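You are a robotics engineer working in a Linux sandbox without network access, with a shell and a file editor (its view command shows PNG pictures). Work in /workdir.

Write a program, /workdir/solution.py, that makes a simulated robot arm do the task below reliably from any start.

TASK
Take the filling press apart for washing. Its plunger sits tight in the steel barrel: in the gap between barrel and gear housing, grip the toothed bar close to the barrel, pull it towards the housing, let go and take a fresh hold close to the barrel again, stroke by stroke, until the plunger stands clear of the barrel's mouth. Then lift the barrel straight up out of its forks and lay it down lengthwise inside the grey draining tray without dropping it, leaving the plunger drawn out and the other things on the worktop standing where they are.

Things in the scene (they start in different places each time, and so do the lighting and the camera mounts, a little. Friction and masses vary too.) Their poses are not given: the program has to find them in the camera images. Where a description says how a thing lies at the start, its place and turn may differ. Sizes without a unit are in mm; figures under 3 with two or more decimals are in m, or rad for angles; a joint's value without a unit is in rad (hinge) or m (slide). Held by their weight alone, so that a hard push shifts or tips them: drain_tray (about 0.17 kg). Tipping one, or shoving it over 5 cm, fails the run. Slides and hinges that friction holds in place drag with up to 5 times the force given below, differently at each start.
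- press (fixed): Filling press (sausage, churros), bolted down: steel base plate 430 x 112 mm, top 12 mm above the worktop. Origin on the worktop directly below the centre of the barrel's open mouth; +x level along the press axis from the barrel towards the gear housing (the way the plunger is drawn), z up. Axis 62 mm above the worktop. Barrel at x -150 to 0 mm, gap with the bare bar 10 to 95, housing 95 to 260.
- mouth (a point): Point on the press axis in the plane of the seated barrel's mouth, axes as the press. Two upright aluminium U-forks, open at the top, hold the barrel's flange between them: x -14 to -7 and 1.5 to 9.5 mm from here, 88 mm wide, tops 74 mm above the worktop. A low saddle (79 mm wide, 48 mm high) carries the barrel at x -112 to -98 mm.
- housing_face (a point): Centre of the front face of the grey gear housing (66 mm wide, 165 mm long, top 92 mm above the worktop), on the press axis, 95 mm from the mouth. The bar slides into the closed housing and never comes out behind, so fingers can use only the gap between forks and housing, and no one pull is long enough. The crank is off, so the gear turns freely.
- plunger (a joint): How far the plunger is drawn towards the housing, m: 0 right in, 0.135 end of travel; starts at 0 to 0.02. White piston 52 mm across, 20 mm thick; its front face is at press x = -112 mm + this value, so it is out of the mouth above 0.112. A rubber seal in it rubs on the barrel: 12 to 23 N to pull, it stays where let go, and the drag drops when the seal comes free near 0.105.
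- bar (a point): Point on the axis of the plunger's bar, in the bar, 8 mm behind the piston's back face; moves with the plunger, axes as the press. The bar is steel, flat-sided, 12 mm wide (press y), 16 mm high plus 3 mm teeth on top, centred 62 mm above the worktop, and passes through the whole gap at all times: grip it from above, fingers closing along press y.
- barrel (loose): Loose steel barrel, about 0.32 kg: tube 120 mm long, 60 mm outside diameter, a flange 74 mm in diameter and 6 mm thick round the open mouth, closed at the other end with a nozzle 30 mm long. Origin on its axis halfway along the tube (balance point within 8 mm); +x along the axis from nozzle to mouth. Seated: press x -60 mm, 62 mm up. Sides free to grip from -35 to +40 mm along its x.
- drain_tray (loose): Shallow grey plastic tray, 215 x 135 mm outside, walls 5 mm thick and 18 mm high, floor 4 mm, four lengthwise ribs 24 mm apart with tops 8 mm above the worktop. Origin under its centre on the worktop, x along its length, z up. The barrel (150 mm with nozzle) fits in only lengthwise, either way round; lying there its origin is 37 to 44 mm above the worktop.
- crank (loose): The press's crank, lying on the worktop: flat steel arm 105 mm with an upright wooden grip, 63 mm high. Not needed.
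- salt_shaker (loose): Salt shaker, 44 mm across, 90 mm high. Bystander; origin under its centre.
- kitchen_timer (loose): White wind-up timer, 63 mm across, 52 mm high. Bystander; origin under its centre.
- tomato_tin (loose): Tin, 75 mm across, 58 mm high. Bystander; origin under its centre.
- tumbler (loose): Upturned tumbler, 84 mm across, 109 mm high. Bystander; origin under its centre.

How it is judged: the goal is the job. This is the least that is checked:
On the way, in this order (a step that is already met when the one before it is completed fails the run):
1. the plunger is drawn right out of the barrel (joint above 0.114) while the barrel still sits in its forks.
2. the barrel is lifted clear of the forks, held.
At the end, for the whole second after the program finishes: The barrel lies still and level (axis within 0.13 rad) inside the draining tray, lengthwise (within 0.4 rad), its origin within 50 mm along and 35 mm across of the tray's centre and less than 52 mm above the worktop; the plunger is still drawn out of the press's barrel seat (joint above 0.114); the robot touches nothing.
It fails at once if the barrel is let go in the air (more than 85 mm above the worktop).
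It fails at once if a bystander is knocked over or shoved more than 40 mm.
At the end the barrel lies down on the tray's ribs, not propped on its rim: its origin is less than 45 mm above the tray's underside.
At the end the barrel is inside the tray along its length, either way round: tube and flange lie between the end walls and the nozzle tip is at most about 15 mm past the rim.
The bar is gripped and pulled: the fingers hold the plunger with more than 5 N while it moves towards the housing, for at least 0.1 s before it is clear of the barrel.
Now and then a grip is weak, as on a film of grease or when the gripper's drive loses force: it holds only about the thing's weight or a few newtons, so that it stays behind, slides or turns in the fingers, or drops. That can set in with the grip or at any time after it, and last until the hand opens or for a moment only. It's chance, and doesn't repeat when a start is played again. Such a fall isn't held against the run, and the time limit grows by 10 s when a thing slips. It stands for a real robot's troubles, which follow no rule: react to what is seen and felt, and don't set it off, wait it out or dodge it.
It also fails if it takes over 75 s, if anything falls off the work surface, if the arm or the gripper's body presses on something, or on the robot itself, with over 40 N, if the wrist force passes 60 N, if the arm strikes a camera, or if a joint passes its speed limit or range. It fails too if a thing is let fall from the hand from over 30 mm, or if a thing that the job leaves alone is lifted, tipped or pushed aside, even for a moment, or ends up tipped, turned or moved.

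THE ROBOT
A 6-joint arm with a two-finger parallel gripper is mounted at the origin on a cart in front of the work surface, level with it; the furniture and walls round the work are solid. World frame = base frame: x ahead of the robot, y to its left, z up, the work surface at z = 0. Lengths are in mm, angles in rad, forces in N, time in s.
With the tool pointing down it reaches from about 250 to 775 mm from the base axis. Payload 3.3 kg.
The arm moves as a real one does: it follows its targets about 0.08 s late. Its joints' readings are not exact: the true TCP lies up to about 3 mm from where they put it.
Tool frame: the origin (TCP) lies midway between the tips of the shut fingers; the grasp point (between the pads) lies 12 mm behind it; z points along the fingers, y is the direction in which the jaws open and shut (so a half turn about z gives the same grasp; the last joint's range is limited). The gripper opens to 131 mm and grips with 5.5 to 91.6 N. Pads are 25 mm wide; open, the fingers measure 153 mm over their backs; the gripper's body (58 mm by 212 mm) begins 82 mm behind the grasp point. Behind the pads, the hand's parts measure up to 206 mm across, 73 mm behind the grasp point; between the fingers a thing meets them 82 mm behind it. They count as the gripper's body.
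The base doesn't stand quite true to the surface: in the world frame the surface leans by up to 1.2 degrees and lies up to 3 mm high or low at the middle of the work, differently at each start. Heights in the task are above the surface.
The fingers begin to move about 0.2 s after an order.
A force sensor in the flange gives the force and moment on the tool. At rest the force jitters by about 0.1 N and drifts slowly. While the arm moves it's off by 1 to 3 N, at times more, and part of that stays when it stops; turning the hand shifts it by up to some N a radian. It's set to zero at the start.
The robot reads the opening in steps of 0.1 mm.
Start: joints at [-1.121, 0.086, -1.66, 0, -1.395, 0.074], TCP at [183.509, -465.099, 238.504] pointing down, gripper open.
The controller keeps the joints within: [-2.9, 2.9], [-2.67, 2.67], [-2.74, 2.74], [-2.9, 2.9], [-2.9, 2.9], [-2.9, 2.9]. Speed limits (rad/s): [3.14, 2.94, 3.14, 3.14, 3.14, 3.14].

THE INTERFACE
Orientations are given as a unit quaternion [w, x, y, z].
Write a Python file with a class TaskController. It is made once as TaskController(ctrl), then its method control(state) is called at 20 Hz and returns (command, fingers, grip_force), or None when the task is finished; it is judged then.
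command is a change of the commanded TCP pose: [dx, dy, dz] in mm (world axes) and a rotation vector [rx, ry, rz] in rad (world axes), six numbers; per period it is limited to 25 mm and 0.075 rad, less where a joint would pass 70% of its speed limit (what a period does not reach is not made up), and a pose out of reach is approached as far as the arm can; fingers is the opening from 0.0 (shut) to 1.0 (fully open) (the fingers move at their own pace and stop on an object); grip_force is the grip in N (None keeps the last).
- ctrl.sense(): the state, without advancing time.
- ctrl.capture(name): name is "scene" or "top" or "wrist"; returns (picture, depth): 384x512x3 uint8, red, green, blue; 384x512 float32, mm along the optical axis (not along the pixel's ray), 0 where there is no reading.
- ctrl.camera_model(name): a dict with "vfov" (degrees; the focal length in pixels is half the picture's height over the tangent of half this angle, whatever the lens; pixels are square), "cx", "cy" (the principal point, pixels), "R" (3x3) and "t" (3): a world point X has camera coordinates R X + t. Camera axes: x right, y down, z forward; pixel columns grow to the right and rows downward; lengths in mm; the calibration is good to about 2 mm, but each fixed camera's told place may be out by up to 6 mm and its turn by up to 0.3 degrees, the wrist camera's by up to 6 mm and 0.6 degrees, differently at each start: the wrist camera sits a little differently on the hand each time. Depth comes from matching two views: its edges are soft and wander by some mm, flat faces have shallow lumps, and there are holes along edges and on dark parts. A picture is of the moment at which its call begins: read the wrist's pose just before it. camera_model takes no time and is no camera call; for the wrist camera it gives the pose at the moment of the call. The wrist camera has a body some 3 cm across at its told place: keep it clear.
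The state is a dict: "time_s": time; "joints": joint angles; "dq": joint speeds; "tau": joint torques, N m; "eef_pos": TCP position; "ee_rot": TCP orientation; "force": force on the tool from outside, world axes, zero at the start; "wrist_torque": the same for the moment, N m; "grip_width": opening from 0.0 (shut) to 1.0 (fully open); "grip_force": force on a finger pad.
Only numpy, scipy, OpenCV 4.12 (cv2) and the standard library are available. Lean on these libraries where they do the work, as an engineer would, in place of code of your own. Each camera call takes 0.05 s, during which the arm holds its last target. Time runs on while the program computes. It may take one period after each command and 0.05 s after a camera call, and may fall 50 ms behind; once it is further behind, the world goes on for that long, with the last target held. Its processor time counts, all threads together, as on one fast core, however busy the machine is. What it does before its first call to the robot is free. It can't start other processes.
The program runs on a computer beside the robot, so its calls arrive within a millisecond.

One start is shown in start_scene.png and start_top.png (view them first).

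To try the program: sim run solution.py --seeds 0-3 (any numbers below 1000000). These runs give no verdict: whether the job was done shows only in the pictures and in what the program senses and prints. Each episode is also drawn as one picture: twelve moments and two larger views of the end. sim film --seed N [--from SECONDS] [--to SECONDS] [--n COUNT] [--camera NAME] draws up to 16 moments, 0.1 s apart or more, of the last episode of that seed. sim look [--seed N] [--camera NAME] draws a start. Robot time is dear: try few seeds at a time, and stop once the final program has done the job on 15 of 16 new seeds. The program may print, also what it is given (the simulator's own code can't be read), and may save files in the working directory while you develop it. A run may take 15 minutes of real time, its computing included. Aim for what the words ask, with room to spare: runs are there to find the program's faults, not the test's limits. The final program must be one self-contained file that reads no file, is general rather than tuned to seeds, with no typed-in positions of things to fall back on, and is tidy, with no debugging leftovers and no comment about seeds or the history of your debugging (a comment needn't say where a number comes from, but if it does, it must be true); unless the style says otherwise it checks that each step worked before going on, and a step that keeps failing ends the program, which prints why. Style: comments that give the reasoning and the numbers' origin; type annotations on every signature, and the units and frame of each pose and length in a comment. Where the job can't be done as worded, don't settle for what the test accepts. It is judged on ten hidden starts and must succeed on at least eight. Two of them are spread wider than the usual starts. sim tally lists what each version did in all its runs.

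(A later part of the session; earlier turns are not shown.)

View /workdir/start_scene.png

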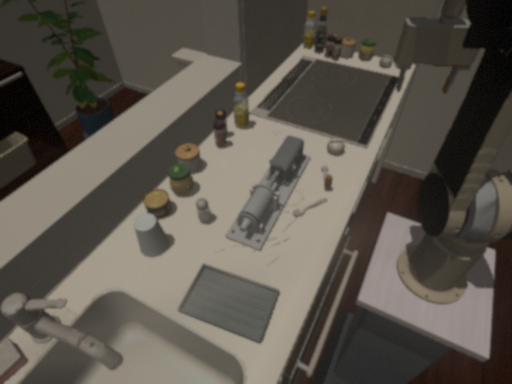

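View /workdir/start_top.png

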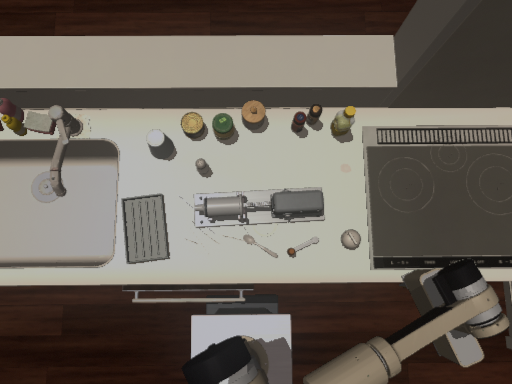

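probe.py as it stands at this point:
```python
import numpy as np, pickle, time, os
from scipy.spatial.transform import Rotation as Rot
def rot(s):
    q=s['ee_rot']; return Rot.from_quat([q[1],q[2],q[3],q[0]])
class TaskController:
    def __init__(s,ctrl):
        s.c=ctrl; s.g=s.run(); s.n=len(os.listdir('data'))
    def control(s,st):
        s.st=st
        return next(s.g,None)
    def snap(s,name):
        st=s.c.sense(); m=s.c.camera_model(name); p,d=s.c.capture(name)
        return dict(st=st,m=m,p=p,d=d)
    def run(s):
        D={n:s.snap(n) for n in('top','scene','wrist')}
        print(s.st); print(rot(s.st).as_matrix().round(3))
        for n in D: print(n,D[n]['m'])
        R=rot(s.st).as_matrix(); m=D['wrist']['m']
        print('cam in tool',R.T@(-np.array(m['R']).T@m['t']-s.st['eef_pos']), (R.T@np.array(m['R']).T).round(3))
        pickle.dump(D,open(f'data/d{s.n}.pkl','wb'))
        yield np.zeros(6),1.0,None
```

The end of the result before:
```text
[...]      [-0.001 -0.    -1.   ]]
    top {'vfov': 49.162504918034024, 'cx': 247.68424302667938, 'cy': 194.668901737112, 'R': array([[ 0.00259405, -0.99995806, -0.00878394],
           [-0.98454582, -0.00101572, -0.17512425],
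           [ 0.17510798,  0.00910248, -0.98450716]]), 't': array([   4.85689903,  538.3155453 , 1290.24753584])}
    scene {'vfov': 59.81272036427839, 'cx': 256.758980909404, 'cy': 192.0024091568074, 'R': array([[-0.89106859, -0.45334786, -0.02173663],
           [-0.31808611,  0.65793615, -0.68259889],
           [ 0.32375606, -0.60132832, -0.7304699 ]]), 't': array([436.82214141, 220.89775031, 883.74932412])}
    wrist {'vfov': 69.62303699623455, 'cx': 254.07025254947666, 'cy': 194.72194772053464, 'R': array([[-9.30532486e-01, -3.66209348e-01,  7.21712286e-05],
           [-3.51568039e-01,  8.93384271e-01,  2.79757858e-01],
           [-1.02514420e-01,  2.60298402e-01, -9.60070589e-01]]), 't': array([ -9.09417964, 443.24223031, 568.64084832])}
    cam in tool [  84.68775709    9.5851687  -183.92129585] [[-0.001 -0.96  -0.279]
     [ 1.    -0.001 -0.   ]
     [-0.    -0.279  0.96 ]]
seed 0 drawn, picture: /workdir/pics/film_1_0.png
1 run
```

```bash
cd /workdir; cat > viz.py <<'E'
import numpy as np, cv2, pickle
def cloud(S):
    m=S['m']; d=S['d']; f=192/np.tan(np.radians(m['vfov'])/2)
    v,u=np.mgrid[:384,:512]
    P=np.dstack([(u-m['cx'])/f*d,(v-m['cy'])/f*d,d])
    return (P-m['t'])@np.array(m['R'])
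def zimg(S,lo=-10,hi=120):
    z=cloud(S)[...,2]
    c=cv2.applyColorMap(np.clip((z-lo)/(hi-lo)*255,0,255).astype(np.uint8),cv2.COLORMAP_TURBO); c[S['d']==0]=0
    return c
def pair(S,k=2,**kw):
    return cv2.resize(np.hstack([S['p'][...,::-1],zimg(S,**kw)]),None,fx=k,fy=k,interpolation=cv2.INTER_NEAREST)
E
python3 -c "
from viz import *
D=pickle.load(open('data/d0.pkl','rb'))
cv2.imwrite('m.png',np.vstack([pair(D[n],1.5,lo=-10,hi=(100 if n!='wrist' else 350)) for n in D]))"
```

View /workdir/m.png

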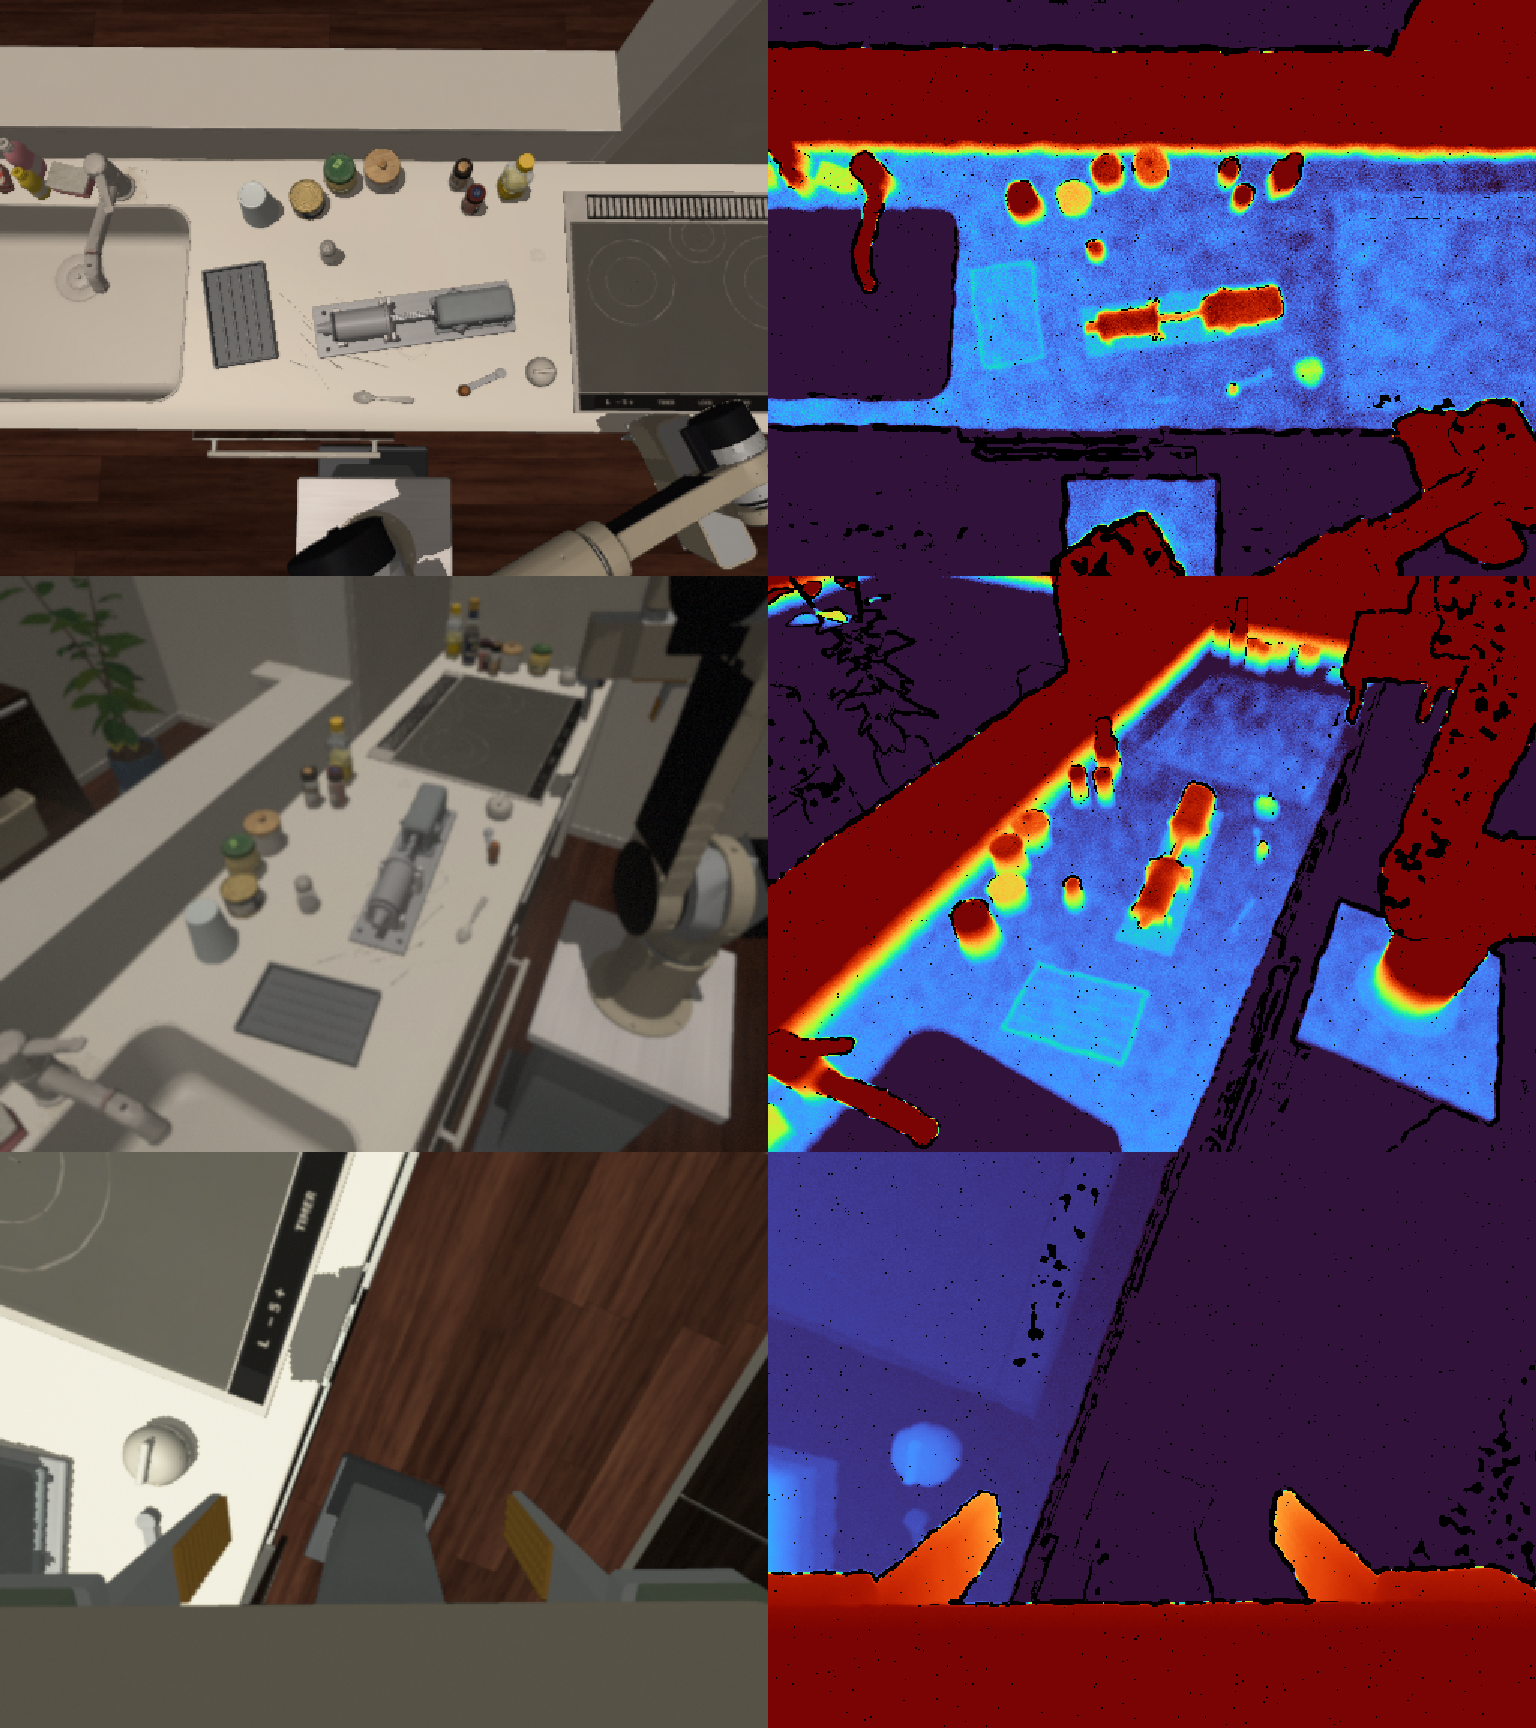

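```bash
cd /workdir; sed -i '/print(/d' probe.py; sed -i '/for n in D: *$/d' probe.py; for s in 1 2 3 4 5 6 7 8 9 10 11; do sim run probe.py --seeds $s | head -1; done; ls data
cat > per.py <<'E'
from viz import *
def plane(P):
    P=P[(P[:,0]>280)&(P[:,0]<760)&(np.abs(P[:,1])<400)&(np.abs(P[:,2])<25)][::5]
    A=np.c_[P[:,:2],np.ones(len(P))]; k=np.ones(len(P),bool)
    for t in (10,6,4,3,2.5,2.5):
        c=np.linalg.lstsq(A[k],P[k,2],rcond=None)[0]; k=np.abs(P[:,2]-A@c)<t
    return c
E
python3 -c "
from per import *
ims=[]
for i in range(12):
    D=pickle.load(open(f'data/d{i}.pkl','rb'))
    out=[]
    for n in ('top','scene'):
        P=cloud(D[n])[D[n]['d']>0]; c=plane(P); out.append((c[:2].round(4),(c@[500,0,1]).round(1)))
        if n=='top':
            h=P[:,2]-P[:,:2]@c[:2]-c[2]
            H=np.full((220,330),-50.); r=((860-P[:,0])/3).astype(int); cc=((500-P[:,1])/3).astype(int); k=(r>=0)&(r<220)&(cc>=0)&(cc<330)
            np.maximum.at(H,(r[k],cc[k]),h[k]); H=np.where(H==-50,cv2.dilate(H,np.ones((3,3))),H)
            ims.append(cv2.resize(cv2.applyColorMap(np.clip((H+10)/210*255,0,255).astype(np.uint8),cv2.COLORMAP_TURBO),None,fx=1.5,fy=1.5))
    m=D['wrist']['m'];from scipy.spatial.transform import Rotation as Rot
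    st=D['wrist']['st'];R=Rot.from_quat(np.roll(st['ee_rot'],-1)).as_matrix()
    print(out,(R.T@(-m['R'].T@m['t']-st['eef_pos'])).round(1),m['vfov'], (-D['top']['m']['R'].T@D['top']['m']['t']).round(), (-D['scene']['m']['R'].T@D['scene']['m']['t']).round())
cv2.imwrite('m.png',np.vstack([np.hstack(ims[i*3:i*3+3]) for i in range(4)]))"
```

View /workdir/m.png

```text
seed 1: ran (1.5 s)
seed 2: ran (1.5 s)
seed 3: ran (1.5 s)
seed 4: ran (1.5 s)
seed 5: ran (1.5 s)
seed 6: ran (1.5 s)
seed 7: ran (1.5 s)
seed 8: ran (1.5 s)
seed 9: ran (1.5 s)
seed 10: ran (1.5 s)
seed 11: ran (1.5 s)
d0.pkl
d1.pkl
d10.pkl
d11.pkl
d2.pkl
d3.pkl
d4.pkl
d5.pkl
d6.pkl
d7.pkl
d8.pkl
d9.pkl
[(array([-0.0015,  0.0132]), np.float64(5.7)), (array([-0.0036,  0.017 ]), np.float64(3.6))] [  84.7    9.6 -183.9] 69.62303699623455 [ 304.   -6. 1365.] [173. 584. 806.]
[(array([-0.0179,  0.0036]), np.float64(-7.7)), (array([-0.0155,  0.0031]), np.float64(-8.0))] [  84.7    9.6 -183.9] 69.62303699623455 [ 326.   -0. 1361.] [203. 612. 804.]
[(array([0.0057, 0.0163]), np.float64(1.0)), (array([0.005 , 0.0198]), np.float64(-6.5))] [  84.7    9.6 -183.9] 69.62303699623455 [ 285.  -29. 1385.] [166. 582. 811.]
[(array([0.0168, 0.0032]), np.float64(1.7)), (array([0.0209, 0.0039]), np.float64(-3.7))] [  84.7    9.6 -183.9] 69.62303699623455 [ 278.  -18. 1374.] [162. 600. 803.]
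[(array([-0.0162, -0.0011]), np.float64(3.1)), (array([-0.017 , -0.0007]), np.float64(4.7))] [  84.7    9.6 -183.9] 69.62303699623455 [3.210e+02 1.000e+00 1.359e+03] [194. 618. 825.]
[(array([0.0022, 0.0181]), np.float64(-6.9)), (array([-0.0001,  0.0163]), np.float64(0.6))] [  84.7    9.6 -183.9] 69.62303699623455 [ 280.  -27. 1383.] [180. 607. 808.]
[(array([-0.0153,  0.0022]), np.float64(3.4)), (array([-0.0153,  0.0033]), np.float64(7.2))] [  84.7    9.6 -183.9] 69.62303699623455 [ 308.  -27. 1390.] [203. 618. 831.]
[(array([0.0149, 0.0179]), np.float64(-0.4)), (array([0.007 , 0.0181]), np.float64(-1.3))] [  84.7    9.6 -183.9] 69.62303699623455 [ 292.  -15. 1353.] [152. 587. 801.]
[(array([-0.0105, -0.0001]), np.float64(4.2)), (array([-0.0034, -0.0037]), np.float64(2.1))] [  84.7    9.6 -183.9] 69.62303699623455 [ 288.    5. 1377.] [164. 614. 818.]
[(array([-0.0133, -0.007 ]), np.float64(-0.2)), (array([-0.0123, -0.0017]), np.float64(-0.5))] [  84.7    9.6 -183.9] 69.62303699623455 [ 296.    2. 1383.] [180. 631. 796.]
[(array([-0.0156,  0.0144]), np.float64(-2.7)), (array([-0.0136,  0.0114]), np.float64(6.2))] [  84.7    9.6 -183.9] 69.62303699623455 [ 311.  -18. 1392.] [171. 608. 806.]
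[(array([ 0.0022, -0.0065]), np.float64(-3.5)), (array([ 0.0045, -0.0074]), np.float64(-3.3))] [  84.7    9.6 -183.9] 69.62303699623455 [ 270.    4. 1350.] [154. 622. 808.]
```

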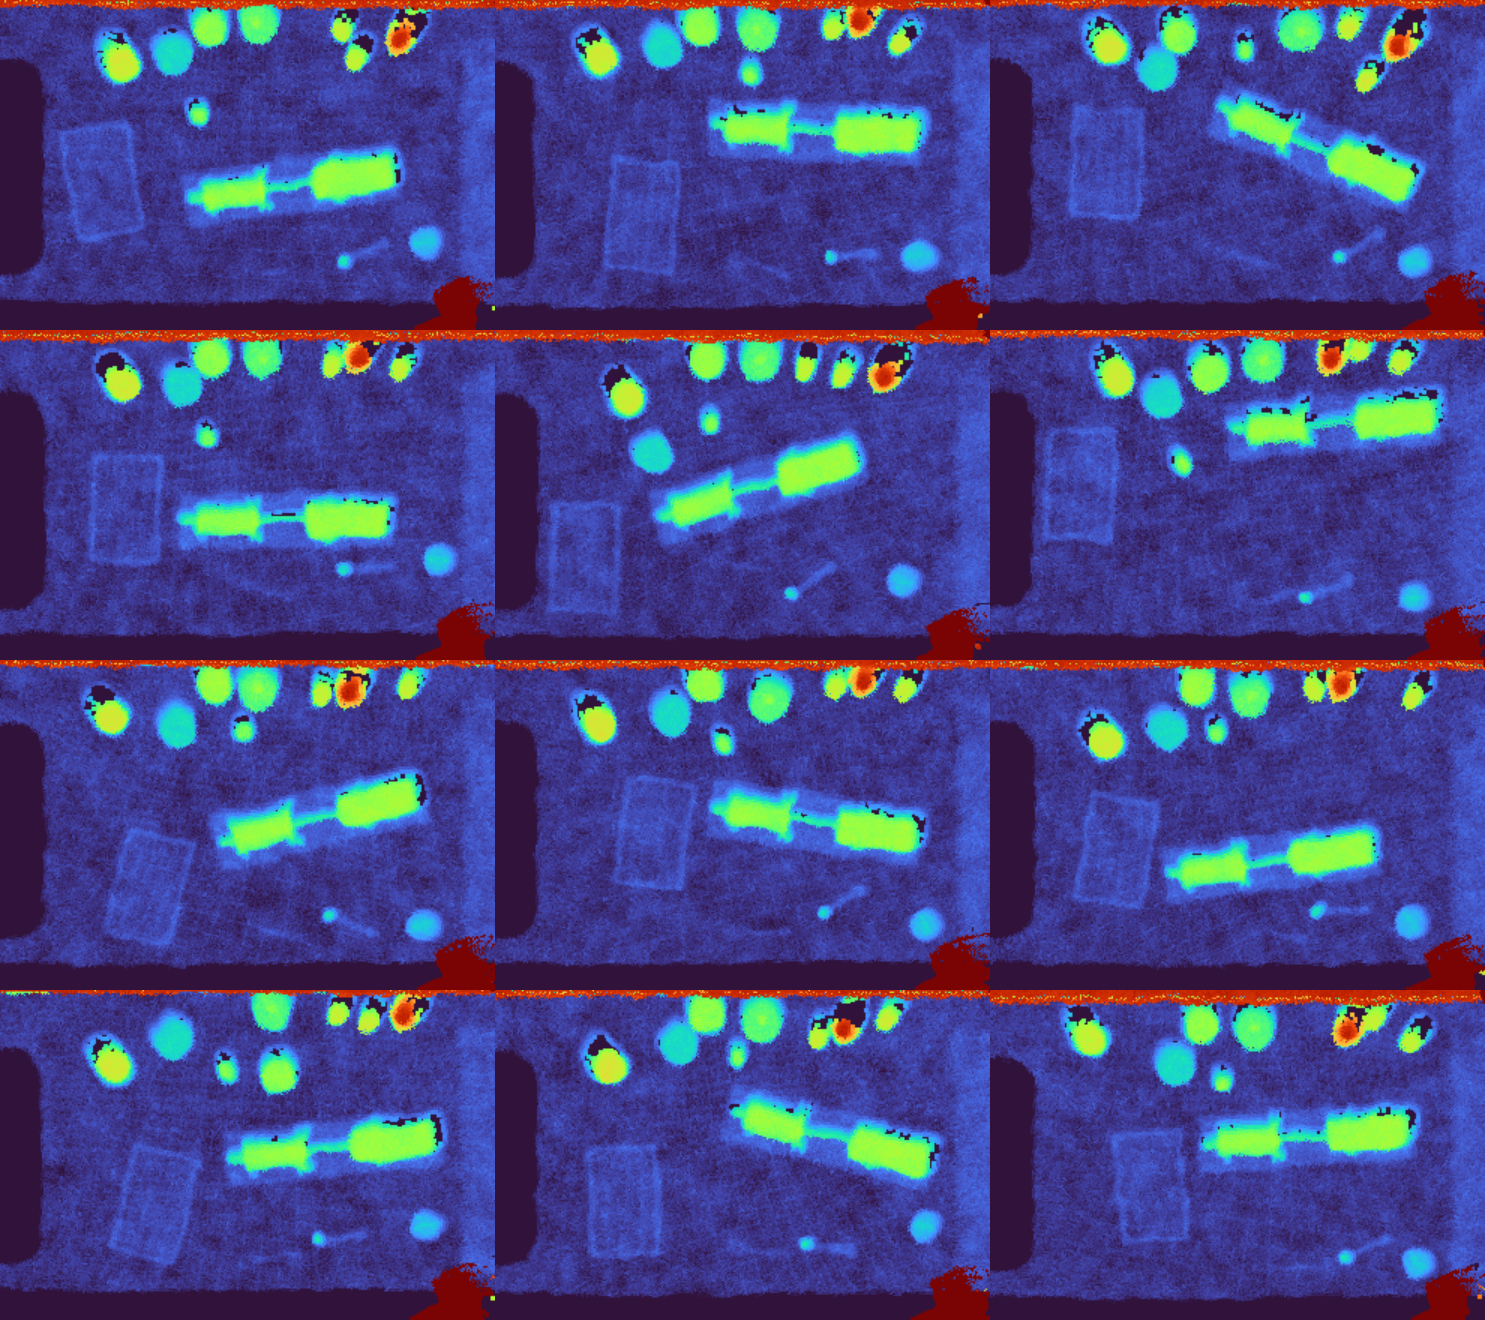

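```bash
cd /workdir; cat > per.py <<'E'
import numpy as np, cv2, pickle, time
from viz import *
from scipy.spatial.transform import Rotation as Rot
def plane(P):
    P=P[(P[:,0]>280)&(P[:,0]<760)&(np.abs(P[:,1])<400)&(np.abs(P[:,2])<25)][::5]
    A=np.c_[P[:,:2],np.ones(len(P))]; k=np.ones(len(P),bool)
    for t in (10,6,4,3,2.5,2.5):
        c=np.linalg.lstsq(A[k],P[k,2],rcond=None)[0]; k=np.abs(P[:,2]-A@c)<t
    return c
CELL=3.;X0,Y0=150,-600;NX,NY=260,400
def hmap(P):
    i=np.rint((P[:,0]-X0)/CELL).astype(int);j=np.rint((P[:,1]-Y0)/CELL).astype(int);k=(i>=0)&(i<NX)&(j>=0)&(j<NY)
    H=np.full((NX,NY),-99,np.float32);np.maximum.at(H,(i[k],j[k]),P[k,2])
    return np.where(H==-99,cv2.dilate(H,np.ones((3,3))),H)
def press_h(x,y):
    y=abs(y);h=np.where((x>-160)&(x<270)&(y<56),12.,0)
    h=np.where((x>0)&(x<95)&(y<6),72,h)
    h=np.where((x>-150)&(x<-120)&(y<10),70,h)
    h=np.where((x>-120)&(x<0)&(y<30),62+np.sqrt(np.maximum(900-y*y,0)),h)
    h=np.where((x>-14)&(x<9.5)&(y<44),np.maximum(h,74),h)
    h=np.where((x>95)&(x<260)&(y<33),92,h)
    return h,(x>-160)&(x<270)&(y<56)
def tray_h(x,y):
    d=np.maximum(abs(x)-107.5,abs(y)-67.5)
    return np.where(d>0,0,np.where(d>-6,14,5.5)),d<15
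def match(H,model,rad,yaws):
    n=int(rad/CELL);a,b=np.mgrid[-n:n+1,-n:n+1]*CELL;best=(np.inf,)
    Hp=cv2.copyMakeBorder(H,n,n,n,n,cv2.BORDER_CONSTANT,value=0)
    for w in yaws:
        c,s=np.cos(w),np.sin(w);T,M=model(c*a+s*b,-s*a+c*b)
        r=cv2.matchTemplate(Hp,T.astype(np.float32),cv2.TM_SQDIFF,mask=M.astype(np.float32))/M.sum()
        v,_,l,_=cv2.minMaxLoc(r)
        if v<best[0]:best=(v,X0+l[1]*CELL,Y0+l[0]*CELL,w)
    return best
def coarse(S):
    P=cloud(S)[S['d']>0];c=plane(P);P[:,2]-=P[:,:2]@c[:2]+c[2];H=hmap(P)
    p=match(np.clip(H,0,110),press_h,280,np.radians(np.arange(-180,180,4)))
    p=match(np.clip(H,0,110),press_h,280,p[3]+np.radians(np.arange(-3,4,1)))
    t=match(np.clip(H,-20,30),tray_h,150,np.radians(np.arange(-90,90,3)))
    return c,p,t
if __name__=='__main__':
  cv2.setNumThreads(1)
  for i in range(12):
    D=pickle.load(open(f'data/d{i}.pkl','rb'))
    for n in('top','scene'):
        t0=time.time();c,p,t=coarse(D[n]);print(i,n,np.round(p,2),np.round(t,2),round(time.time()-t0,2))
E
python3 per.py
```

```text
0 top [329.   480.   -30.    -1.43] [2.124e+01 4.950e+02 2.940e+02 1.600e-01] 2.15
0 scene [486.86 468.   -24.    -1.43] [1.505e+01 4.890e+02 2.940e+02 1.600e-01] 1.84
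1 top [359.86 600.   -84.    -1.62] [ 2.042e+01  4.290e+02  2.040e+02 -1.000e-01] 1.85
1 scene [581.88 606.   -87.    -1.62] [ 1.675e+01  4.350e+02  1.920e+02 -1.000e-01] 1.82
2 top [342.26 588.   -99.    -1.97] [ 2.327e+01  5.340e+02  2.670e+02 -5.000e-02] 1.79
2 scene [584.97 576.   -90.    -1.95] [ 1.769e+01  5.250e+02  2.700e+02 -5.000e-02] 1.83
3 top [324.09 480.   -15.    -1.57] [ 2.206e+01  5.040e+02  2.490e+02 -5.000e-02] 1.86
3 scene [458.74 480.    -6.    -1.57] [ 1.86e+01  5.04e+02  2.52e+02 -5.00e-02] 1.95
4 top [330.94 531.    27.    -1.27] [ 2.029e+01  4.050e+02  3.210e+02 -5.000e-02] 2.08
4 scene [485.2  531.    33.    -1.26] [ 1.384e+01  4.050e+02  3.150e+02 -5.000e-02] 1.89
5 top [ 343.49  669.   -132.     -1.5 ] [ 2.564e+01  5.520e+02  3.180e+02 -5.000e-02] 1.96
5 scene [ 579.76  669.   -126.     -1.48] [ 1.53e+01  5.52e+02  3.18e+02 -5.00e-02] 2.11
6 top [296.79 531.   -84.    -1.33] [ 1.94e+01  4.05e+02  2.01e+02 -2.60e-01] 1.95
6 scene [457.18 531.   -75.    -1.33] [ 1.582e+01  4.080e+02  2.040e+02 -2.600e-01] 2.06
7 top [332.25 543.   -84.    -1.71] [ 2.093e+01  5.130e+02  1.800e+02 -1.600e-01] 2.17
7 scene [543.4  534.   -81.    -1.73] [ 2.03e+01  5.07e+02  1.80e+02 -1.00e-01] 2.05
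8 top [278.38 450.    -6.    -1.45] [ 2.059e+01  4.770e+02  2.460e+02 -1.600e-01] 2.02
8 scene [465.72 453.    -3.    -1.45] [ 1.597e+01  4.860e+02  2.460e+02 -1.600e-01] 1.97
9 top [ 326.51  537.   -108.     -1.47] [ 1.975e+01  4.320e+02  1.890e+02 -2.600e-01] 2.01
9 scene [ 510.24  525.   -102.     -1.47] [ 1.626e+01  4.200e+02  1.920e+02 -2.600e-01] 1.95
10 top [ 340.93  579.   -117.     -1.82] [2.282e+01 4.380e+02 2.430e+02 5.000e-02] 2.07
10 scene [ 593.44  576.   -108.     -1.85] [1.44e+01 4.35e+02 2.43e+02 5.00e-02] 2.2
11 top [294.04 561.   -78.    -1.5 ] [2.127e+01 4.680e+02 1.770e+02 1.000e-01] 2.14
11 scene [498.73 561.   -75.    -1.5 ] [1.846e+01 4.710e+02 1.770e+02 1.000e-01] 1.86
```

```bash
cd /workdir; mkdir -p w; cat per.py viz.py | grep -v "^from viz" | sed '/^if __name__/,/print(i,n/d' > lib_.py; cat lib_.py - > probe2.py <<'E'
import os
def rot(s): return Rot.from_quat(np.roll(s['ee_rot'],-1))
def down(w): return Rot.from_euler('z',w)*Rot.from_euler('x',np.pi)
class TaskController:
    def __init__(s,ctrl):
        s.c=ctrl; s.g=s.run(); s.n=len(os.listdir('w')); s.f=1.0; s.F=20; s.log=[]
    def control(s,st):
        s.st=st; s.log.append((st,getattr(s,'p',np.zeros(3)).copy()))
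        return next(s.g,None)
    def snap(s,name):
        st=s.c.sense(); m=s.c.camera_model(name); p,d=s.c.capture(name)
        return dict(st=st,m=m,p=p,d=d)
    def move(s,p,R,v=250,w=1.0,wait=6):
        p0,R0=s.p.copy(),s.R; rv=(R*R0.inv()).as_rotvec()
        n=int(max(np.linalg.norm(p-p0)/v,np.linalg.norm(rv)/w,0.2)*1.5*20)+1
        for i in range(1,n+1):
            u=i/n;u=u*u*(3-2*u);q=p0+(p-p0)*u;Q=Rot.from_rotvec(rv*u)*R0
            d=np.r_[q-s.p,(Q*s.R.inv()).as_rotvec()];s.p,s.R=q,Q
            yield d,s.f,s.F
        for i in range(wait): yield np.zeros(6),s.f,s.F
        print(round(s.st['time_s'],2),'err',(s.st['eef_pos']-p).round(2),(rot(s.st)*R.inv()).as_rotvec().round(4),s.st['joints'].round(2),s.st['force'].round(1))
    def run(s):
        D={n:s.snap(n) for n in('top','scene','wrist')}
        c,p,t=coarse(D['top']);D['coarse']=(c,p,t)
        s.p=np.array(s.st['eef_pos']);s.R=rot(s.st)
        w=p[3];ex=np.array([np.cos(w),np.sin(w),0]);o=np.array([p[1],p[2],c@[p[1],p[2],1]])
        yield from s.move(s.p+[0,0,10],s.R)
        for k,(dw,h) in enumerate(((np.pi,210),(np.pi/2,210),(0,210),(0,130))):
            e=np.array([np.cos(w+dw),np.sin(w+dw),0])
            if k==0: yield from s.move(np.array([400,-200,240.]),down(w+1.5))
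            yield from s.move(o+ex*50-e*50+[0,0,h],down(w+dw))
            D[f'v{k}']=s.snap('wrist')
        s.f=0.3
        yield from s.move(o+ex*50+[0,0,130],down(w),wait=20)
        D['v4']=s.snap('wrist')
        yield from s.move(o+ex*50+[0,0,50],down(w))
        D['v5']=s.snap('wrist');D['s5']=s.snap('scene')
        s.f=0;s.F=10
        yield from s.move(s.p,s.R,wait=20)
        print(s.st['grip_width']*131,s.st['grip_force'])
        D['v6']=s.snap('wrist')
        s.F=60
        yield from s.move(s.p,s.R,wait=10)
        yield from s.move(s.p+ex*20,s.R,v=25,wait=10)
        s.f=0.3
        yield from s.move(s.p,s.R,wait=20)
        D['log']=s.log
        pickle.dump(D,open(f'w/d{s.n}.pkl','wb'))
E
sim run probe2.py --seeds 0; python3 -c "
from viz import *
D=pickle.load(open('w/d0.pkl','rb'))
cv2.imwrite('m.png',np.vstack([np.hstack([pair(D[n],1) for n in r]) for r in (('v0','v1'),('v2','v3'),('v4','v5'),('v6','s5'))]))
for st,p in D['log'][-110:]: print(round(st['time_s'],2),(st['eef_pos']-p).round(2),st['force'].round(1),st['wrist_torque'].round(2),round(st['grip_width']*131,1),round(st['grip_force'],1))"
```

View /workdir/m.png

```text
seed 0: ran (22.54 s, 1.19 s of it while the program computed)
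  peaks (forces smoothed over 0.04 s; joint_speed as a share of its limit): {'wrist_N': 45.42, 'joint_speed': 0.34}
  printed:
    1.99 err [ 0.22 -0.44  0.73] [-0.0017 -0.0008 -0.    ] [-1.12  0.08 -1.64  0.   -1.42  0.07] [ 0.2  0.5 -0.6]
    4.39 err [-0.18  0.04  0.47] [-0.0001 -0.0005  0.0006] [-0.38 -0.05 -1.79  0.   -1.4  -0.45] [-5.4 -2.4 -0.3]
    7.19 err [-0.01 -0.55  0.31] [0.0002 0.0005 0.0001] [-0.18  0.12 -1.67  0.   -1.35 -1.89] [-3.1 -8.9  0.1]
    9.94 err [ 0.63 -0.05  0.43] [ 0.0005 -0.0016  0.    ] [-0.11 -0.04 -1.84  0.   -1.34 -0.25] [-5.  -2.9 -0. ]
    12.69 err [0.25 0.03 0.35] [-0.0002 -0.0016 -0.0002] [ 0.01  0.05 -1.75 -0.   -1.34  1.45] [ 0.8 -0.3 -0.2]
    13.54 err [ 0.07 -0.21 -0.23] [-0.0009  0.0022 -0.    ] [ 0.01  0.12 -1.86 -0.   -1.17  1.45] [0.3 0.  0.3]
    14.94 err [ 0.13 -0.11  0.43] [-0.0014 -0.0001  0.0008] [-0.09  0.14 -1.82 -0.   -1.17  1.34] [ 0.8 -0.4 -0.2]
    15.79 err [ 0.18 -0.35 -0.32] [-0.001   0.0024  0.0005] [-0.09  0.25 -1.9  -0.   -1.    1.34] [ 1.6  0.1 -0.2]
    17.24 err [-3.24 -0.8   0.08] [-0.0008  0.007  -0.0009] [-0.09  0.24 -1.9  -0.   -1.01  1.34] [-18.7  -2.8  17.3]
    17.741622198505873 10.00022828578949
    18.14 err [-6.11 -1.22  0.01] [-0.0013  0.0142 -0.0009] [-0.09  0.24 -1.9  -0.   -1.01  1.34] [-23.7  -1.5  19.7]
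    19.89 err [-6.46  1.93 -0.11] [ 0.0032  0.0092 -0.0027] [-0.13  0.25 -1.89  0.   -1.01  1.31] [-18.3   8.1  13.3]
    21.24 err [ 0.23 -0.28  0.41] [-0.0009 -0.0006 -0.0001] [-0.13  0.26 -1.88 -0.   -1.    1.31] [ 0.9 -0.2 -0.1]
seed 0 drawn, picture: /workdir/pics/film_13_0.png
1 run
15.64 [-0.45 -0.22 -0.59] [ 1.4 -0.4 -0.4] [-0.01 -0.03  0.  ] 39.3 0.0
15.69 [-0.21 -0.29 -0.58] [ 1.3 -0.3 -0.3] [ 0.   -0.04 -0.  ] 39.3 0.0
15.74 [-0.04 -0.32 -0.54] [ 1.7 -0.1  0.1] [-0.   -0.05  0.  ] 39.3 0.0
15.79 [ 0.18 -0.35 -0.32] [ 1.6  0.1 -0.2] [ 0.   -0.04 -0.  ] 39.3 0.0
15.94 [ 0.29 -0.37  0.28] [ 0.9  0.3 -0.1] [ 0.02 -0.02 -0.  ] 39.3 0.0
15.99 [ 0.21 -0.35  0.35] [0.7 0.  0. ] [ 0.   -0.02 -0.  ] 39.3 0.0
16.04 [ 0.16 -0.35  0.39] [ 0.9 -0.2 -0.1] [ 0.   -0.02  0.  ] 39.3 0.0
16.09 [ 0.14 -0.36  0.42] [0.9 0.1 0.1] [ 0.01 -0.03  0.  ] 39.3 0.0
16.14 [ 0.1  -0.36  0.43] [ 1.   0.1 -0.1] [ 0.01 -0.02 -0.  ] 34.2 0.0
16.19 [ 0.13 -0.34  0.45] [ 1.2  0.2 -0.2] [-0.   -0.02 -0.  ] 24.9 0.0
16.24 [-2.1 -0.6  0.1] [-20.1  -6.6  18.5] [-1.38  4.5  -0.16] 20.0 10.2
16.29 [-3.01 -0.76  0.05] [-19.3  -3.   19.7] [-0.69  4.4  -0.15] 18.1 10.1
16.34 [-3.17 -0.79  0.09] [-18.8  -3.1  16.1] [-0.72  4.3  -0.16] 17.9 10.0
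16.39 [-3.26 -0.79  0.07] [-19.   -3.2  17.6] [-0.76  4.31 -0.16] 17.7 10.0
16.44 [-3.25 -0.81  0.09] [-19.1  -3.1  17.2] [-0.73  4.31 -0.15] 17.7 10.0
16.49 [-3.24 -0.79  0.08] [-18.9  -3.1  17.3] [-0.73  4.3  -0.14] 17.7 10.0
16.54 [-3.23 -0.79  0.08] [-19.   -3.   17.3] [-0.72  4.29 -0.15] 17.7 10.0
16.59 [-3.26 -0.8   0.07] [-18.9  -3.1  17.2] [-0.72  4.29 -0.16] 17.7 10.0
16.64 [-3.23 -0.79  0.09] [-19.   -2.8  17.4] [-0.73  4.29 -0.15] 17.7 10.0
16.69 [-3.23 -0.79  0.09] [-19.   -2.7  17.2] [-0.73  4.3  -0.15] 17.7 10.0
16.74 [-3.23 -0.8   0.09] [-18.8  -3.1  17.3] [-0.72  4.29 -0.15] 17.7 10.0
16.79 [-3.24 -0.8   0.08] [-19.   -3.1  17. ] [-0.73  4.31 -0.16] 17.7 10.0
16.84 [-3.26 -0.78  0.07] [-18.7  -2.9  17.1] [-0.71  4.31 -0.16] 17.7 10.0
16.89 [-3.25 -0.8   0.08] [-18.8  -3.   17.1] [-0.73  4.3  -0.15] 17.7 10.0
16.94 [-3.26 -0.79  0.07] [-19.2  -2.9  17.3] [-0.73  4.3  -0.16] 17.7 10.0
16.99 [-3.25 -0.81  0.08] [-18.9  -3.   17.4] [-0.72  4.29 -0.15] 17.7 10.0
17.04 [-3.24 -0.79  0.07] [-19.2  -3.1  17.4] [-0.73  4.3  -0.15] 17.7 10.0
17.09 [-3.23 -0.79  0.09] [-18.9  -3.   17.4] [-0.71  4.31 -0.17] 17.7 10.0
17.14 [-3.25 -0.79  0.06] [-18.8  -2.7  17.3] [-0.73  4.31 -0.16] 17.7 10.0
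17.19 [-3.24 -0.79  0.08] [-18.9  -3.   17.4] [-0.73  4.3  -0.16] 17.7 10.0
17.24 [-3.24 -0.8   0.08] [-18.7  -2.8  17.3] [-0.73  4.31 -0.16] 17.7 10.0
17.34 [-6.19 -1.25 -0.07] [-15.2   1.5  27.5] [ 0.35  3.44 -0.46] 11.8 60.0
17.39 [-6.1  -1.22  0.02] [-23.5  -1.6  19.5] [-0.34  5.22 -0.44] 11.8 59.9
17.44 [-6.11 -1.24  0.02] [-23.7  -1.4  19.4] [-0.35  5.21 -0.42] 11.8 59.9
17.49 [-6.11 -1.22  0.01] [-23.7  -1.5  19.5] [-0.34  5.21 -0.42] 11.8 59.9
17.54 [-6.09 -1.21  0.03] [-23.6  -1.5  19.8] [-0.36  5.22 -0.44] 11.8 59.9
17.59 [-6.1  -1.22  0.02] [-23.6  -1.2  19.4] [-0.34  5.21 -0.42] 11.8 59.9
17.64 [-6.09 -1.22  0.02] [-23.6  -1.5  19.5] [-0.35  5.22 -0.43] 11.8 59.9
17.69 [-6.1  -1.21  0.02] [-23.6  -1.4  19.3] [-0.35  5.21 -0.43] 11.8 59.9
17.74 [-6.11 -1.23  0.02] [-23.9  -1.4  19.5] [-0.35  5.21 -0.41] 11.8 59.9
17.79 [-6.1  -1.23  0.03] [-23.8  -1.4  19.3] [-0.34  5.22 -0.43] 11.8 59.9
17.84 [-6.1  -1.22  0.02] [-23.7  -1.3  19.4] [-0.34  5.21 -0.42] 11.8 59.9
17.89 [-6.11 -1.22  0.01] [-23.8  -1.2  19.5] [-0.35  5.21 -0.43] 11.8 59.9
17.94 [-6.11 -1.21  0.02] [-23.8  -1.5  19.4] [-0.33  5.21 -0.42] 11.8 59.9
17.99 [-6.1  -1.21  0.02] [-23.6  -1.3  19.5] [-0.35  5.21 -0.43] 11.8 59.9
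18.04 [-6.12 -1.23  0.  ] [-23.7  -1.4  19.4] [-0.33  5.21 -0.43] 11.8 59.9
18.09 [-6.1  -1.23  0.02] [-23.9  -1.5  19.5] [-0.35  5.22 -0.42] 11.8 59.9
18.14 [-6.11 -1.22  0.01] [-23.7  -1.5  19.7] [-0.34  5.21 -0.44] 11.8 59.9
18.19 [-6.12 -1.12  0.02] [-23.8  -1.4  19.6] [-0.34  5.21 -0.43] 11.8 59.9
18.24 [-6.15 -0.86  0.02] [-23.7  -1.5  19.2] [-0.34  5.22 -0.42] 11.8 59.9
18.29 [-6.21 -0.43  0.02] [-23.5  -0.2  19.5] [-0.12  5.19 -0.43] 11.8 59.9
18.34 [-6.3   0.13  0.01] [-23.1   1.3  20.7] [ 0.25  5.08 -0.39] 11.8 59.9
18.39 [-6.41  0.78 -0.  ] [-21.8   3.1  22.6] [ 0.57  4.84 -0.37] 11.8 59.9
18.44 [-6.51  1.3  -0.  ] [-18.3   4.1  21.8] [ 0.69  4.04 -0.4 ] 11.8 59.9
18.49 [-6.59  1.7  -0.01] [-15.2   4.6  20.9] [ 0.77  3.45 -0.4 ] 11.8 59.9
18.54 [-6.63  2.02 -0.01] [-14.1   6.4  21.3] [ 1.3   3.23 -0.43] 11.8 59.9
18.59 [-6.72  2.73  0.01] [-14.2   9.1  17.7] [ 1.55  3.2  -0.42] 11.8 59.9
18.64 [-6.82  3.33  0.04] [-13.    9.5  11.1] [ 1.54  2.91 -0.42] 11.8 59.8
18.69 [-6.85  3.65  0.08] [-11.9   9.6   6.6] [ 1.56  2.73 -0.41] 11.8 59.8
18.74 [-6.86  3.82  0.07] [-11.5   9.4   7.3] [ 1.57  2.67 -0.41] 11.8 59.8
18.79 [-6.86  3.89  0.06] [-11.4   9.6   7. ] [ 1.54  2.77 -0.41] 11.8 59.8
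18.84 [-6.87  3.9   0.03] [-13.4   9.7   8.1] [ 1.5   3.06 -0.41] 11.8 59.8
18.89 [-6.81  3.85  0.02] [-13.5   9.    9.6] [ 1.46  3.29 -0.42] 11.8 59.8
18.94 [-6.79  3.78  0.  ] [-14.3   8.9  10.1] [ 1.44  3.44 -0.4 ] 11.8 59.8
18.99 [-6.78  3.69 -0.02] [-15.3   8.4  10.2] [ 1.41  3.58 -0.39] 11.8 59.8
19.04 [-6.77  3.58 -0.05] [-16.    8.4  11. ] [ 1.39  3.7  -0.39] 11.8 59.8
19.09 [-6.72  3.44 -0.05] [-16.5   8.2  11.3] [ 1.38  3.83 -0.38] 11.8 59.8
19.14 [-6.68  3.28 -0.06] [-17.3   8.3  12.1] [ 1.34  3.96 -0.37] 11.8 59.8
19.19 [-6.65  3.11 -0.09] [-18.    8.7  12.5] [ 1.32  4.08 -0.37] 11.8 59.8
19.24 [-6.64  2.9  -0.11] [-18.4   8.7  13. ] [ 1.31  4.15 -0.35] 11.8 59.8
19.29 [-6.57  2.68 -0.09] [-18.5   8.1  12.8] [ 1.3   4.23 -0.34] 11.8 59.8
19.34 [-6.52  2.44 -0.1 ] [-18.6   8.   12.7] [ 1.26  4.28 -0.35] 11.8 59.8
19.39 [-6.49  2.18 -0.11] [-18.7   8.   13.1] [ 1.24  4.32 -0.34] 11.8 59.8
19.44 [-6.46  1.99 -0.1 ] [-18.7   8.   13.2] [ 1.23  4.31 -0.33] 11.8 59.8
19.49 [-6.45  1.94 -0.11] [-18.2   7.7  13.1] [ 1.24  4.28 -0.34] 11.8 59.8
19.54 [-6.46  1.92 -0.11] [-18.4   7.8  13.2] [ 1.23  4.27 -0.33] 11.8 59.8
19.59 [-6.47  1.94 -0.12] [-18.5   8.   13. ] [ 1.22  4.29 -0.35] 11.8 59.8
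19.64 [-6.46  1.93 -0.12] [-18.5   8.2  13.2] [ 1.24  4.27 -0.34] 11.8 59.8
19.69 [-6.46  1.93 -0.12] [-18.2   7.9  13.1] [ 1.22  4.26 -0.34] 11.8 59.8
19.74 [-6.47  1.92 -0.11] [-18.5   7.9  13.1] [ 1.24  4.29 -0.34] 11.8 59.8
19.79 [-6.46  1.93 -0.12] [-18.5   8.2  13.2] [ 1.24  4.27 -0.35] 11.8 59.8
19.84 [-6.45  1.92 -0.1 ] [-18.2   8.2  13.1] [ 1.23  4.27 -0.33] 11.8 59.8
19.89 [-6.46  1.93 -0.11] [-18.3   8.1  13.3] [ 1.23  4.26 -0.34] 11.8 59.8
19.94 [-6.46  1.93 -0.12] [-18.4   8.1  13.1] [ 1.24  4.29 -0.35] 11.8 59.8
19.99 [-6.46  1.93 -0.11] [-18.2   8.1  13.1] [ 1.23  4.28 -0.34] 11.8 59.8
20.04 [-6.46  1.93 -0.11] [-18.4   8.   13.3] [ 1.23  4.28 -0.35] 11.8 59.8
20.09 [-6.46  1.93 -0.11] [-18.4   8.   13.1] [ 1.22  4.27 -0.34] 11.8 59.8
20.14 [-4.68  1.59  0.16] [ 1.1 -0.4 -0.4] [ 0.07 -0.04  0.01] 16.9 0.0
20.19 [-2.49  1.19  0.73] [ 1.3 -0.4  0.4] [-0.02 -0.07  0.01] 26.3 0.0
20.24 [-1.52  0.99  1.15] [ 0.6 -0.4 -0.1] [-0.01 -0.03 -0.01] 34.6 0.0
20.29 [-0.92  0.79  1.23] [ 0.9 -0.3 -0. ] [-0.   -0.02  0.  ] 37.6 0.0
20.34 [-0.58  0.5   1.13] [ 1.  -0.6 -0.1] [-0.02 -0.02 -0.  ] 38.8 0.0
20.39 [-0.45  0.28  0.86] [ 0.9 -0.4  0.1] [-0.02 -0.01  0.01] 39.1 0.0
20.44 [-0.37  0.17  0.65] [ 1.1 -0.1 -0.1] [-0.   -0.03  0.01] 39.3 0.0
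20.49 [-0.29  0.08  0.48] [ 0.7 -0.4 -0.5] [-0.01 -0.02 -0.  ] 39.3 0.0
20.54 [-0.19  0.02  0.4 ] [ 1.  -0.4  0. ] [ 0.01 -0.02 -0.02] 39.3 0.0
20.59 [-0.12 -0.05  0.35] [ 1.5 -0.4 -0.3] [-0.01 -0.02  0.01] 39.3 0.0
20.64 [-0.05 -0.1   0.34] [ 1.2 -0.6 -0.2] [-0.   -0.02  0.  ] 39.3 0.0
20.69 [ 0.03 -0.14  0.36] [ 1.3 -0.3 -0. ] [-0.02 -0.03 -0.  ] 39.3 0.0
20.74 [ 0.08 -0.17  0.38] [ 0.9 -0.2 -0.4] [-0.01 -0.04 -0.  ] 39.3 0.0
20.79 [ 0.13 -0.2   0.4 ] [ 1.1 -0.4 -0.3] [ 0.   -0.03 -0.  ] 39.3 0.0
20.84 [ 0.16 -0.22  0.39] [ 1.1 -0.4 -0.1] [-0.02 -0.03  0.  ] 39.3 0.0
20.89 [ 0.17 -0.24  0.4 ] [ 1.  -0.4 -0.2] [ 0.   -0.03 -0.01] 39.3 0.0
20.94 [ 0.18 -0.26  0.39] [ 1.  -0.4 -0.1] [-0.01 -0.04  0.  ] 39.3 0.0
20.99 [ 0.2  -0.26  0.4 ] [ 1.  -0.2 -0.2] [ 0.01 -0.02  0.  ] 39.3 0.0
21.04 [ 0.19 -0.25  0.4 ] [ 0.9 -0.2 -0.1] [ 0.01 -0.03 -0.01] 39.3 0.0
21.09 [ 0.22 -0.27  0.41] [ 1.1 -0.2 -0.1] [-0.   -0.02  0.  ] 39.3 0.0
21.14 [ 0.21 -0.27  0.4 ] [ 0.8 -0.1  0. ] [-0.   -0.03  0.  ] 39.3 0.0
21.19 [ 0.23 -0.28  0.41] [ 1.1 -0.3 -0. ] [-0.   -0.03  0.01] 39.3 0.0
21.24 [ 0.23 -0.28  0.41] [ 0.9 -0.2 -0.1] [ 0.01 -0.04  0.01] 39.3 0.0
```

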